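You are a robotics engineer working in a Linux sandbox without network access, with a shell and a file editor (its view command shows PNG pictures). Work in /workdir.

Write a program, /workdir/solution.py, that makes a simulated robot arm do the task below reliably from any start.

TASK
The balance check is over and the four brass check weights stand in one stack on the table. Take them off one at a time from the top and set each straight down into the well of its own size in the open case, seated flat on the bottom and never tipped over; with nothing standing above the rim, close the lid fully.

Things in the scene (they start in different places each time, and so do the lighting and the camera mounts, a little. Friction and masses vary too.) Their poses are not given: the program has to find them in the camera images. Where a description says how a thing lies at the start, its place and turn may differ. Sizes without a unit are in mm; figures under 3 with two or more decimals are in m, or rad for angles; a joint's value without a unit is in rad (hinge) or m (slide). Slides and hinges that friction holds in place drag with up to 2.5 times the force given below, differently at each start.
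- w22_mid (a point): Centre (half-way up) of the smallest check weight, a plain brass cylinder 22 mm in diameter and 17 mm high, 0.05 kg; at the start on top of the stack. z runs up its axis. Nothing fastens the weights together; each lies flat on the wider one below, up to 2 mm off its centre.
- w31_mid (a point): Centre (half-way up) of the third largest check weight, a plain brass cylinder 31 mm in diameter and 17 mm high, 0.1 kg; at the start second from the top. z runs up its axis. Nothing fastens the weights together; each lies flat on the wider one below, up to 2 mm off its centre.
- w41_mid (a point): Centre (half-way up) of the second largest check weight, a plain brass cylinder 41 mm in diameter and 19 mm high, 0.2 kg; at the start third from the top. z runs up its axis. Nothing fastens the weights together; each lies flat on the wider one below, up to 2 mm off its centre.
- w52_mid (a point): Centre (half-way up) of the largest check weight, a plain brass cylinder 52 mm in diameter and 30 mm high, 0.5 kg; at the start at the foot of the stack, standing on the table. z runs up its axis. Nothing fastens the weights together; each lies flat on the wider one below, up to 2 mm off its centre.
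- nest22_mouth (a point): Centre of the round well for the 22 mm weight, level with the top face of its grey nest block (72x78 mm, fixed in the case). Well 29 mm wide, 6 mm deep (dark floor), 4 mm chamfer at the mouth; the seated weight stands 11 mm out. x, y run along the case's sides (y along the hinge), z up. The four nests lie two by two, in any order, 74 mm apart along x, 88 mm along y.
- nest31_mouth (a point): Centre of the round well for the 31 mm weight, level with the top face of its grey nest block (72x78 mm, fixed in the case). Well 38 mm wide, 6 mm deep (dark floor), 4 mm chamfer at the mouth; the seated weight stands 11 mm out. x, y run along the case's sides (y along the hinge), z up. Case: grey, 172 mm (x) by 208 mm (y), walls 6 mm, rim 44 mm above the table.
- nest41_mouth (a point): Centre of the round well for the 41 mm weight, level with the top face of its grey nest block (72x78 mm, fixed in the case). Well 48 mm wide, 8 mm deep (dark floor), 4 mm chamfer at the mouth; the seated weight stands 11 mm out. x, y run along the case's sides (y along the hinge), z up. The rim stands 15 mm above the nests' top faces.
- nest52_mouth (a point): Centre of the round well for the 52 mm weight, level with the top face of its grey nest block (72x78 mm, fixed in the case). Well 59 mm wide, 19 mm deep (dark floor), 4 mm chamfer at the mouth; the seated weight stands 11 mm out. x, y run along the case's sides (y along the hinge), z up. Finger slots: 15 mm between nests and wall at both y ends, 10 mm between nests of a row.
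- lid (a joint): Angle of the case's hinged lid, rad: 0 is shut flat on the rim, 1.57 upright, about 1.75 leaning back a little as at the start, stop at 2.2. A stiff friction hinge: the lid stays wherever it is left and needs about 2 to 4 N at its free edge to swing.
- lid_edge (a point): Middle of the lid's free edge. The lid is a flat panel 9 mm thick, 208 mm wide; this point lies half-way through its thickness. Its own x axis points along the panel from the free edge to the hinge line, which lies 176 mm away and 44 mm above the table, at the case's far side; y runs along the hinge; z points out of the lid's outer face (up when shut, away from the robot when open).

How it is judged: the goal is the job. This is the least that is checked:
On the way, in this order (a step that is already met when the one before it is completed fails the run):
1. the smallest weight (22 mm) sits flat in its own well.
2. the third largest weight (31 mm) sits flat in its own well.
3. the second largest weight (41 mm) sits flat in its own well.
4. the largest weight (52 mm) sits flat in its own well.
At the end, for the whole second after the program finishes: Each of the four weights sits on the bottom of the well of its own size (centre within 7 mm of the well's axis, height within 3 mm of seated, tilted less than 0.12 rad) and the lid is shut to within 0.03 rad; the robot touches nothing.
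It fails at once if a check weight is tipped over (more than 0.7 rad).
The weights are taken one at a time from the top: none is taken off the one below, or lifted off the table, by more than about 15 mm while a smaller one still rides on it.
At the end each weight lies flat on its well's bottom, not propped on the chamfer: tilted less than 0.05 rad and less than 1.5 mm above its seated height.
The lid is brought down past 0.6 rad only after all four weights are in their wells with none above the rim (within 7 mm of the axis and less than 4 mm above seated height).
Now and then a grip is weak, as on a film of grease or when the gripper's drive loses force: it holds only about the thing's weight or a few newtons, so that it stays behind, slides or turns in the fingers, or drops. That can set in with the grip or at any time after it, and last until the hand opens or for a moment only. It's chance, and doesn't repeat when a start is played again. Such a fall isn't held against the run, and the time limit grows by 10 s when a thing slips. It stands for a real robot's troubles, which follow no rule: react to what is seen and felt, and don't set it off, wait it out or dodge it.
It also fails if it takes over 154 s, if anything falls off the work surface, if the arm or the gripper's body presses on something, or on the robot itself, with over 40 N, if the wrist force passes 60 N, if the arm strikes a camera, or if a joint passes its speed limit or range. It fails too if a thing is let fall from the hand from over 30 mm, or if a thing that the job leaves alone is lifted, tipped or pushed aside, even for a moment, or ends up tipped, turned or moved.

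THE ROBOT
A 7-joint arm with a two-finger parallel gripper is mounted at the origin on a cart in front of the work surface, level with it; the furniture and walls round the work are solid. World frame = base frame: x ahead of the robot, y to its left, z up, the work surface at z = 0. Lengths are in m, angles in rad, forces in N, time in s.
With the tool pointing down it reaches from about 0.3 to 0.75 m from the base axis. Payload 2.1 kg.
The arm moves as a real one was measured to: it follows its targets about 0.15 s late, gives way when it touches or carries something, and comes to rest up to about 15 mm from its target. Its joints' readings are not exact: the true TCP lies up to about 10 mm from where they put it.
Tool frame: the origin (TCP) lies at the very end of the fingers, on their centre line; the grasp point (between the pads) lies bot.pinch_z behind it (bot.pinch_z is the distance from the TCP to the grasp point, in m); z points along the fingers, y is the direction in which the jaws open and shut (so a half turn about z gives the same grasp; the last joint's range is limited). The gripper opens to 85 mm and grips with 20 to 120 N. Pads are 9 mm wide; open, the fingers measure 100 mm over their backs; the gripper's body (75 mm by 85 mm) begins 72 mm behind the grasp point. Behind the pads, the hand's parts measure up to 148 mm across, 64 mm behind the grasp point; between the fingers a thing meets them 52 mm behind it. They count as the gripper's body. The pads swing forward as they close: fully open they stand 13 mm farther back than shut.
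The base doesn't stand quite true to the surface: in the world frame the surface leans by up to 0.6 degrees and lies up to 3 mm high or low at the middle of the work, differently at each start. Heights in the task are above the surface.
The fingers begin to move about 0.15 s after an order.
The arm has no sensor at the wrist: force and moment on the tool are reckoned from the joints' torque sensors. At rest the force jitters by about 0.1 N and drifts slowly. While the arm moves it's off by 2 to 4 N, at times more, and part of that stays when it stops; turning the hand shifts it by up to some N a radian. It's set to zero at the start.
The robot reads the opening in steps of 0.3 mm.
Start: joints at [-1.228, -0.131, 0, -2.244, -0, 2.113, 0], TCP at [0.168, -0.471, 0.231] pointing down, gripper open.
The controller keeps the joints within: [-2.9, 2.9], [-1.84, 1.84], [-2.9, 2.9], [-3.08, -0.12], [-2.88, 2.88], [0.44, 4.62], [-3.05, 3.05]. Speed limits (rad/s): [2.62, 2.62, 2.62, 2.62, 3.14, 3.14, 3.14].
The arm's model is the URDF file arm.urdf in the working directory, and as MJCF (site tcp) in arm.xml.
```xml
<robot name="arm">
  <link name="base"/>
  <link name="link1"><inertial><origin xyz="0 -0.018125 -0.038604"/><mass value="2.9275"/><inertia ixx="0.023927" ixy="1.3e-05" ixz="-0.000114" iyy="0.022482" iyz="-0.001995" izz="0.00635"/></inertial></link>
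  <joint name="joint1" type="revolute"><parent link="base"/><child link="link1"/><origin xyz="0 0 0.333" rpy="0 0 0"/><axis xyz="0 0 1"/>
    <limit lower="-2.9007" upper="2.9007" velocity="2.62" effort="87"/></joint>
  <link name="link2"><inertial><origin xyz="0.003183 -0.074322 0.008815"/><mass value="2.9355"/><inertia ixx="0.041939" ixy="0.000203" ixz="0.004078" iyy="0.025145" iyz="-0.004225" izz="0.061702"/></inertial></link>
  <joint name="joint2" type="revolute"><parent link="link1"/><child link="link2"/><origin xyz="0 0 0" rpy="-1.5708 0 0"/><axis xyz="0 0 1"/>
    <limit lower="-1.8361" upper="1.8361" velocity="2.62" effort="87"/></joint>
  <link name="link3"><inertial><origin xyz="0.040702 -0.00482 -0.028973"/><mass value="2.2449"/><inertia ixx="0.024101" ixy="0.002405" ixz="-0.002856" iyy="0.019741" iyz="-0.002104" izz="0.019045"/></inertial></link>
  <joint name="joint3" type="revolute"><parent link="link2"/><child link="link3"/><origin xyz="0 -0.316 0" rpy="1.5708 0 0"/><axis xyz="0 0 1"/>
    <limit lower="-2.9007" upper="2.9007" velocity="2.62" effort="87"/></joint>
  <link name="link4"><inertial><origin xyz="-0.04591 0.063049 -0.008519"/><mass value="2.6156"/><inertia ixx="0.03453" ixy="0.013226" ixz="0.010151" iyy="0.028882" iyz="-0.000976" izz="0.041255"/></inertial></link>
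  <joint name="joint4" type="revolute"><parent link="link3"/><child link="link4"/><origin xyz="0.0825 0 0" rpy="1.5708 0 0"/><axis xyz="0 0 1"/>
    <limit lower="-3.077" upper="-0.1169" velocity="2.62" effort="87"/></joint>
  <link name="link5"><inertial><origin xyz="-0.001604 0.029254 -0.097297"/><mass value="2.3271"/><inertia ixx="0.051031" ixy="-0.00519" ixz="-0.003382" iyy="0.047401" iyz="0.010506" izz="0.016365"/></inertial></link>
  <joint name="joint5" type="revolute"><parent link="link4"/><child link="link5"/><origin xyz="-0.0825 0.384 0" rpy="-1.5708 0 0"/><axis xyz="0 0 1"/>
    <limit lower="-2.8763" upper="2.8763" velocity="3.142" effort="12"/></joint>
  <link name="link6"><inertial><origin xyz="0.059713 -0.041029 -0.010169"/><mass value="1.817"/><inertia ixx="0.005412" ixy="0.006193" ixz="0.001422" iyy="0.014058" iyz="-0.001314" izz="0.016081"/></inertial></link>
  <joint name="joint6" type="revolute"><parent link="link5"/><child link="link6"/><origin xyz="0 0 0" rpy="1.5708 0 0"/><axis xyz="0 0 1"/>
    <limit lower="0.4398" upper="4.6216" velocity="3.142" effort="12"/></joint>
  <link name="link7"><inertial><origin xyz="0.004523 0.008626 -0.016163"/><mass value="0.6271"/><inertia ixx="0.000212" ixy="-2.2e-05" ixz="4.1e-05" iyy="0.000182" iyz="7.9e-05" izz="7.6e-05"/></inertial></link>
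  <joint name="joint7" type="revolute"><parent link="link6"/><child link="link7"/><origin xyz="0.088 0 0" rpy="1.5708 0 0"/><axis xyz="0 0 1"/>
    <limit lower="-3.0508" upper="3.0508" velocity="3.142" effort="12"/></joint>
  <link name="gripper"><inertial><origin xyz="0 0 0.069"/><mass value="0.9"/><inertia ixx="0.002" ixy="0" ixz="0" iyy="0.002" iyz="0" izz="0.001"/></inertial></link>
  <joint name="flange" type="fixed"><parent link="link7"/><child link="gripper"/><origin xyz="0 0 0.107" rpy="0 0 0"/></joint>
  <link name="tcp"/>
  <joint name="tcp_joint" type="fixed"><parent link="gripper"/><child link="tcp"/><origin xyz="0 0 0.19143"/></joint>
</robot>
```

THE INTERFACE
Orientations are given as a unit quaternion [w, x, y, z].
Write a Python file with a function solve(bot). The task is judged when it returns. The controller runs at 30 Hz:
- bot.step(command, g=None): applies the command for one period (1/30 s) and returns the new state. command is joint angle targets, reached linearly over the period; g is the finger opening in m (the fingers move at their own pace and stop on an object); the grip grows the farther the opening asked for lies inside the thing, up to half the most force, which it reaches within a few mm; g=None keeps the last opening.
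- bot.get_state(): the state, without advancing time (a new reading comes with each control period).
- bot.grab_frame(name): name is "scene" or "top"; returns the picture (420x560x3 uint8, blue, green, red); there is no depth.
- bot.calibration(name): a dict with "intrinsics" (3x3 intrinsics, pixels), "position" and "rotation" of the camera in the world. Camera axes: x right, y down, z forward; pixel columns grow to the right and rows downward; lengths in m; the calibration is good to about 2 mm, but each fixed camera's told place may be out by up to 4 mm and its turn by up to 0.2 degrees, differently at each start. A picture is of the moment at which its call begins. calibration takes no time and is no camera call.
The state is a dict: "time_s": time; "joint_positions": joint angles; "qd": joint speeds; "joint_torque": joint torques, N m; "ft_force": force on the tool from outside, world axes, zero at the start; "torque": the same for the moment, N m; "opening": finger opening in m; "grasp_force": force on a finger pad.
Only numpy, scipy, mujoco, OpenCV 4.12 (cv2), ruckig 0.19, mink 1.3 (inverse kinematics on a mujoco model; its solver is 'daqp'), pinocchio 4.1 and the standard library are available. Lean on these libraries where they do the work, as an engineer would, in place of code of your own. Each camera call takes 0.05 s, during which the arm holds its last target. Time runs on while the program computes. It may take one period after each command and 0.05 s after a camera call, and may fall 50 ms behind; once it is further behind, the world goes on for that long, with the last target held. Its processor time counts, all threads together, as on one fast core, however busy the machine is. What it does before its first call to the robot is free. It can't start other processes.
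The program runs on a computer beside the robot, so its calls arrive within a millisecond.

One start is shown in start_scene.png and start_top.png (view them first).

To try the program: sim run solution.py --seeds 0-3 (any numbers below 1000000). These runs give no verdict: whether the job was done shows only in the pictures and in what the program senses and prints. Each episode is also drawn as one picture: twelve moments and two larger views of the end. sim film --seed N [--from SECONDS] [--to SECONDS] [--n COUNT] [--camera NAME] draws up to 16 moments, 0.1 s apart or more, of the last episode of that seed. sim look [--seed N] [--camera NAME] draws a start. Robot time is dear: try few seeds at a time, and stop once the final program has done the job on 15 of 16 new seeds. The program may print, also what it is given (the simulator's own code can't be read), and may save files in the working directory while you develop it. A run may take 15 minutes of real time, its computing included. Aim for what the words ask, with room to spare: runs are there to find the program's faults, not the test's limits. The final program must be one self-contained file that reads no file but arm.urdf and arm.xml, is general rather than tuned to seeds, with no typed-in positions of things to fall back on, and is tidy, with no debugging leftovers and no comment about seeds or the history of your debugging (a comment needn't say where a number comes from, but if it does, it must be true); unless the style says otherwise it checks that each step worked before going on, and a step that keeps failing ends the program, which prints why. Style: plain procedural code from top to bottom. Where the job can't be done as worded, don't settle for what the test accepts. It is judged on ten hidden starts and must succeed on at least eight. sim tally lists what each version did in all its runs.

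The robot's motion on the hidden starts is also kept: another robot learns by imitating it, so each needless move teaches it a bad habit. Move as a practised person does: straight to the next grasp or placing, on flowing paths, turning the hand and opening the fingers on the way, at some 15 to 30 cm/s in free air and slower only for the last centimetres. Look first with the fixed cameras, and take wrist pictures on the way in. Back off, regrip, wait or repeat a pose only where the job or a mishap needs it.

View /workdir/start_scene.png

View /workdir/start_top.png

```bash
cd /workdir; ls -la; cat arm.xml; sim --help; nproc; python -V
```

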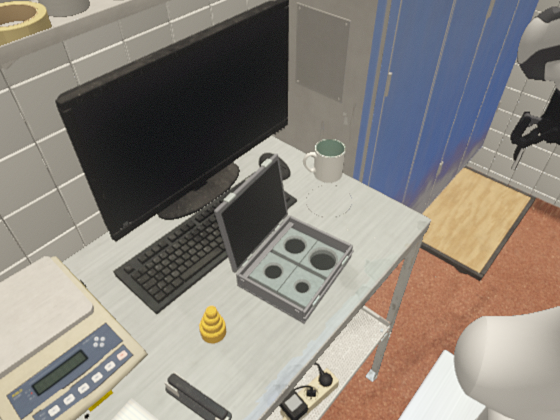

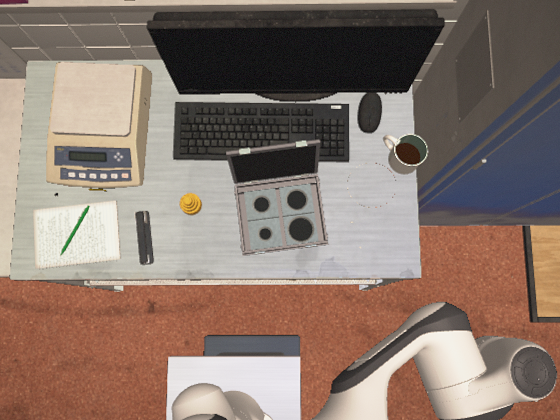

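```text
total 752
drwxr-xr-x  3 agent agent   4096 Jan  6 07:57 .
drwxr-xr-x 23 root  root    4096 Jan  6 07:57 ..
-rw-r--r--  1 agent agent   3549 Jan  1  1970 arm.urdf
-rw-r--r--  1 agent agent   2522 Jan  1  1970 arm.xml
drwxr-xr-x  2 agent agent   4096 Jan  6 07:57 pics
-rw-r--r--  1 agent agent 369174 Jan  1  1970 start_scene.png
-rw-r--r--  1 agent agent 373911 Jan  1  1970 start_top.png
<mujoco model="arm">
  <compiler angle="radian" eulerseq="XYZ"/>
  <worldbody>
    <body name="link1" pos="0 0 0.333" euler="0 0 0">
      <joint name="joint1" axis="0 0 1" range="-2.9007 2.9007" armature="0.135"/>
      <inertial pos="0 -0.018125 -0.038604" mass="2.9275" fullinertia="0.023927 0.022482 0.00635 1.3e-05 -0.000114 -0.001995"/>
      <body name="link2" pos="0 0 0" euler="-1.5708 0 0">
        <joint name="joint2" axis="0 0 1" range="-1.8361 1.8361" armature="0.271"/>
        <inertial pos="0.003183 -0.074322 0.008815" mass="2.9355" fullinertia="0.041939 0.025145 0.061702 0.000203 0.004078 -0.004225"/>
        <body name="link3" pos="0 -0.316 0" euler="1.5708 0 0">
          <joint name="joint3" axis="0 0 1" range="-2.9007 2.9007" armature="0.0984"/>
          <inertial pos="0.040702 -0.00482 -0.028973" mass="2.2449" fullinertia="0.024101 0.019741 0.019045 0.002405 -0.002856 -0.002104"/>
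          <body name="link4" pos="0.0825 0 0" euler="1.5708 0 0">
            <joint name="joint4" axis="0 0 1" range="-3.077 -0.1169" armature="0.0771"/>
            <inertial pos="-0.04591 0.063049 -0.008519" mass="2.6156" fullinertia="0.03453 0.028882 0.041255 0.013226 0.010151 -0.000976"/>
            <body name="link5" pos="-0.0825 0.384 0" euler="-1.5708 0 0">
              <joint name="joint5" axis="0 0 1" range="-2.8763 2.8763" armature="0.0378"/>
              <inertial pos="-0.001604 0.029254 -0.097297" mass="2.3271" fullinertia="0.051031 0.047401 0.016365 -0.00519 -0.003382 0.010506"/>
              <body name="link6" pos="0 0 0" euler="1.5708 0 0">
                <joint name="joint6" axis="0 0 1" range="0.4398 4.6216" armature="0.0402"/>
                <inertial pos="0.059713 -0.041029 -0.010169" mass="1.817" fullinertia="0.005412 0.014058 0.016081 0.006193 0.001422 -0.001314"/>
                <body name="link7" pos="0.088 0 0" euler="1.5708 0 0">
                  <joint name="joint7" axis="0 0 1" range="-3.0508 3.0508" armature="0.0228"/>
                  <inertial pos="0.004523 0.008626 -0.016163" mass="0.6271" fullinertia="0.000212 0.000182 7.6e-05 -2.2e-05 4.1e-05 7.9e-05"/>
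                  <body name="gripper" pos="0 0 0.107" euler="0 0 0">
                    <inertial pos="0 0 0.069" mass="0.9" diaginertia="0.002 0.002 0.001"/>
                    <site name="tcp" pos="0 0 0.19143"/>
                  </body>
                </body>
              </body>
            </body>
          </body>
        </body>
      </body>
    </body>
  </worldbody>
</mujoco>usage: sim [-h] {run,look,film,tally} ...

positional arguments:
  {run,look,film,tally}

options:
  -h, --help            show this help message and exit
4
Python 3.13.15
```

```bash
cd /workdir; sim run --help; sim look --help; sim film --help; for s in 1 2 3; do sim look --seed $s; done; ls pics; sim tally
```

```text
usage: sim run [-h] [--seeds SEEDS] [--film] program

positional arguments:
  program

options:
  -h, --help     show this help message and exit
  --seeds SEEDS
  --film
usage: sim look [-h] [--seed SEED] [--camera CAMERA]

options:
  -h, --help       show this help message and exit
  --seed SEED
  --camera CAMERA
usage: sim film [-h] [--seed SEED] [--from START] [--to STOP] [--n N]
                [--camera CAMERA]

options:
  -h, --help       show this help message and exit
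  --seed SEED
  --from START
  --to STOP
  --n N
  --camera CAMERA
picture: /workdir/pics/look_1.png
picture: /workdir/pics/look_2.png
picture: /workdir/pics/look_3.png
look_1.png
look_2.png
look_3.png
no runs yet
```

View /workdir/pics/look_1.png

View /workdir/pics/look_2.png

```bash
cd /workdir; mkdir -p data; cat > snap.py <<'E'
import numpy as np, cv2, pickle, time, os
def solve(bot):
    d={}
    for c in ("scene","top"):
        d[c]=[bot.grab_frame(c) for _ in range(2)]; d[c+"_cal"]=bot.calibration(c)
    d["state"]=bot.get_state()
    n=len(os.listdir("data"))
    key=int(abs(d["top_cal"]["position"][0])*1e7)
    pickle.dump(d,open(f"data/s_{key}.pkl","wb"))
    print(key,d["top_cal"],d["scene_cal"],d["state"],bot.pinch_z,[a for a in dir(bot) if a[0]!='_'])
E
time sim run snap.py --seeds 0-3; ls data
```

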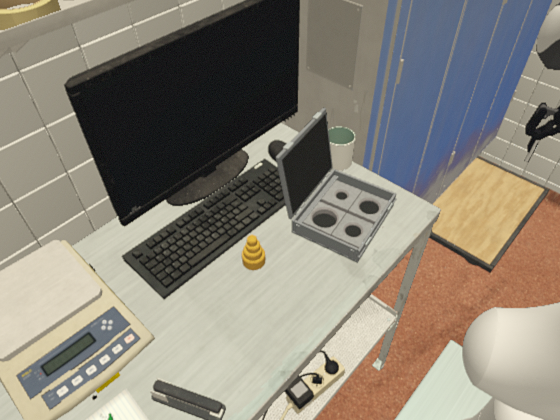

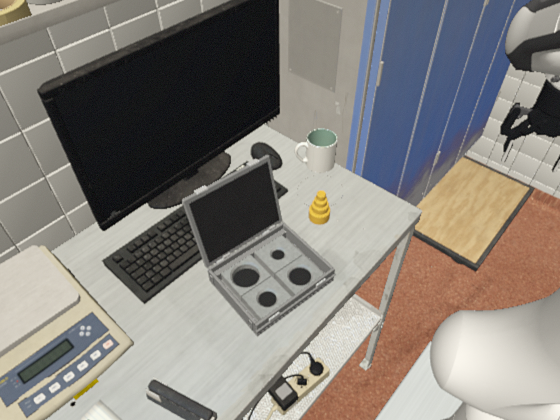

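```text
seed 0: ran (1.5 s)
  peaks (forces smoothed over 0.04 s; joint_speed as a share of its limit): {'wrist_N': 0.06, 'joint_speed': 0.0}
  printed:
    2697423 {'intrinsics': array([[579.75427429,   0.        , 275.7517766 ],
           [  0.        , 579.75427429, 205.21769923],
           [  0.        ,   0.        ,   1.        ]]), 'position': array([ 0.2697424 , -0.10162544,  1.44680455]), 'rotation': array([-0.06742071,  0.70530627, -0.70268623,  0.06503511])} {'intrinsics': array([[459.09516094,   0.        , 286.70276727],
           [  0.        , 459.09516094, 210.88828244],
           [  0.        ,   0.        ,   1.        ]]), 'position': array([0.08953189, 0.34890178, 0.82545983]), 'rotation': array([ 0.12856508, -0.30238021,  0.88135415, -0.33948798])} {'time_s': 0.2, 'joint_positions': array([-1.22799795e+00, -1.26766216e-01, -4.88560517e-07, -2.24288864e+00,
           -1.52354022e-06,  2.11253011e+00, -1.39286185e-06]), 'qd': array([ 0.00058662, -0.00048754,  0.00081324, -0.0001645 , -0.000574  ,
            0.00063327,  0.00031693]), 'joint_torque': array([ -0.02762887, -27.35575347,  -0.15416442,  23.61187584,
             0.67725115,   2.51203537,  -0.0422351 ]), 'ft_force': array([-0.14660918, -0.06860291, -0.00368875]), 'torque': array([-0.00103557, -0.00350168,  0.01364785]), 'grasp_force': 0.0, 'opening': 0.085492} 0.0187 ['PlanningError', 'calibration', 'get_state', 'grab_frame', 'pinch_z', 'step']
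seed 1: ran (1.5 s)
  peaks (forces smoothed over 0.04 s; joint_speed as a share of its limit): {'wrist_N': 0.05, 'joint_speed': 0.0}
  printed:
    2836818 {'intrinsics': array([[579.75427429,   0.        , 275.7517766 ],
           [  0.        , 579.75427429, 205.21769923],
           [  0.        ,   0.        ,   1.        ]]), 'position': array([ 0.28368188, -0.10422872,  1.44286413]), 'rotation': array([ 0.05217592, -0.6983758 ,  0.71153128, -0.0572028 ])} {'intrinsics': array([[459.09516094,   0.        , 286.70276727],
           [  0.        , 459.09516094, 210.88828244],
           [  0.        ,   0.        ,   1.        ]]), 'position': array([0.11153659, 0.371742  , 0.8276106 ]), 'rotation': array([ 0.12811331, -0.33290716,  0.87040886, -0.33933496])} {'time_s': 0.2, 'joint_positions': array([-1.22800015e+00, -1.26767859e-01, -6.03997297e-06, -2.24289012e+00,
           -2.34135019e-07,  2.11253093e+00,  7.75387051e-07]), 'qd': array([-1.17138271e-04, -3.94491205e-04, -6.77631229e-05, -1.74715945e-03,
           -1.39368650e-04,  9.15147339e-04,  3.68692206e-04]), 'joint_torque': array([  0.20952051, -27.50108869,   0.14743602,  23.64667541,
             0.66280401,   2.5200458 ,  -0.05072962]), 'ft_force': array([-0.09173334, -0.05848864, -0.09124121]), 'torque': array([ 0.00462065, -0.0020425 ,  0.00170208]), 'grasp_force': 0.0, 'opening': 0.085492} 0.0187 ['PlanningError', 'calibration', 'get_state', 'grab_frame', 'pinch_z', 'step']
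seed 2: ran (1.5 s)
  peaks (forces smoothed over 0.04 s; joint_speed as a share of its limit): {'wrist_N': 0.05, 'joint_speed': 0.0}
  printed:
    2536783 {'intrinsics': array([[579.75427429,   0.        , 275.7517766 ],
           [  0.        , 579.75427429, 205.21769923],
           [  0.        ,   0.        ,   1.        ]]), 'position': array([ 0.25367838, -0.12176656,  1.46667824]), 'rotation': array([ 0.06902332, -0.69347078,  0.71460274, -0.06063815])} {'intrinsics': array([[459.09516094,   0.        , 286.70276727],
           [  0.        , 459.09516094, 210.88828244],
           [  0.        ,   0.        ,   1.        ]]), 'position': array([0.08390105, 0.34580809, 0.83256778]), 'rotation': array([ 0.12821057, -0.32469611,  0.87397407, -0.33808847])} {'time_s': 0.2, 'joint_positions': array([-1.22799860e+00, -1.26761909e-01,  4.69001811e-07, -2.24288462e+00,
            4.18562646e-07,  2.11252986e+00,  1.11455072e-07]), 'qd': array([ 0.00057244, -0.00093927,  0.00014992, -0.00094681, -0.00057136,
            0.0002098 , -0.00014456]), 'joint_torque': array([ -0.1002445 , -27.39379406,  -0.18387255,  23.65499556,
             0.68606469,   2.51309642,  -0.0298812 ]), 'ft_force': array([-0.09796308, -0.21781962, -0.18314   ]), 'torque': array([-0.00066805, -0.01171499,  0.00059091]), 'grasp_force': 0.0, 'opening': 0.085492} 0.0187 ['PlanningError', 'calibration', 'get_state', 'grab_frame', 'pinch_z', 'step']
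seed 3: ran (1.5 s)
  peaks (forces smoothed over 0.04 s; joint_speed as a share of its limit): {'wrist_N': 0.06, 'joint_speed': 0.0}
  printed:
    2572419 {'intrinsics': array([[579.75427429,   0.        , 275.7517766 ],
           [  0.        , 579.75427429, 205.21769923],
           [  0.        ,   0.        ,   1.        ]]), 'position': array([ 0.25724197, -0.11634282,  1.45833036]), 'rotation': array([ 0.066368  , -0.69959088,  0.70885024, -0.06082125])} {'intrinsics': array([[459.09516094,   0.        , 286.70276727],
           [  0.        , 459.09516094, 210.88828244],
           [  0.        ,   0.        ,   1.        ]]), 'position': array([0.08601007, 0.36040706, 0.82971043]), 'rotation': array([ 0.12834885, -0.33677069,  0.86830284, -0.34082585])} {'time_s': 0.2, 'joint_positions': array([-1.22800021e+00, -1.26772494e-01, -6.22975899e-07, -2.24288953e+00,
           -9.83190129e-07,  2.11253320e+00, -1.02418338e-07]), 'qd': array([-0.00075293,  0.00039727, -0.00027593, -0.00042416, -0.00049089,
           -0.00055764, -0.00029502]), 'joint_torque': array([ -0.20567439, -27.52964879,  -0.33529713,  23.56383908,
             0.67051936,   2.49072807,  -0.08742671]), 'ft_force': array([-0.123421  , -0.0319289 ,  0.11352893]), 'torque': array([0.00092563, 0.00644396, 0.00191343]), 'grasp_force': 0.0, 'opening': 0.085492} 0.0187 ['PlanningError', 'calibration', 'get_state', 'grab_frame', 'pinch_z', 'step']
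4 run
s_2536783.pkl
s_2572419.pkl
s_2697423.pkl
s_2836818.pkl

real	0m4.998s
user	0m0.027s
sys	0m0.000s
```

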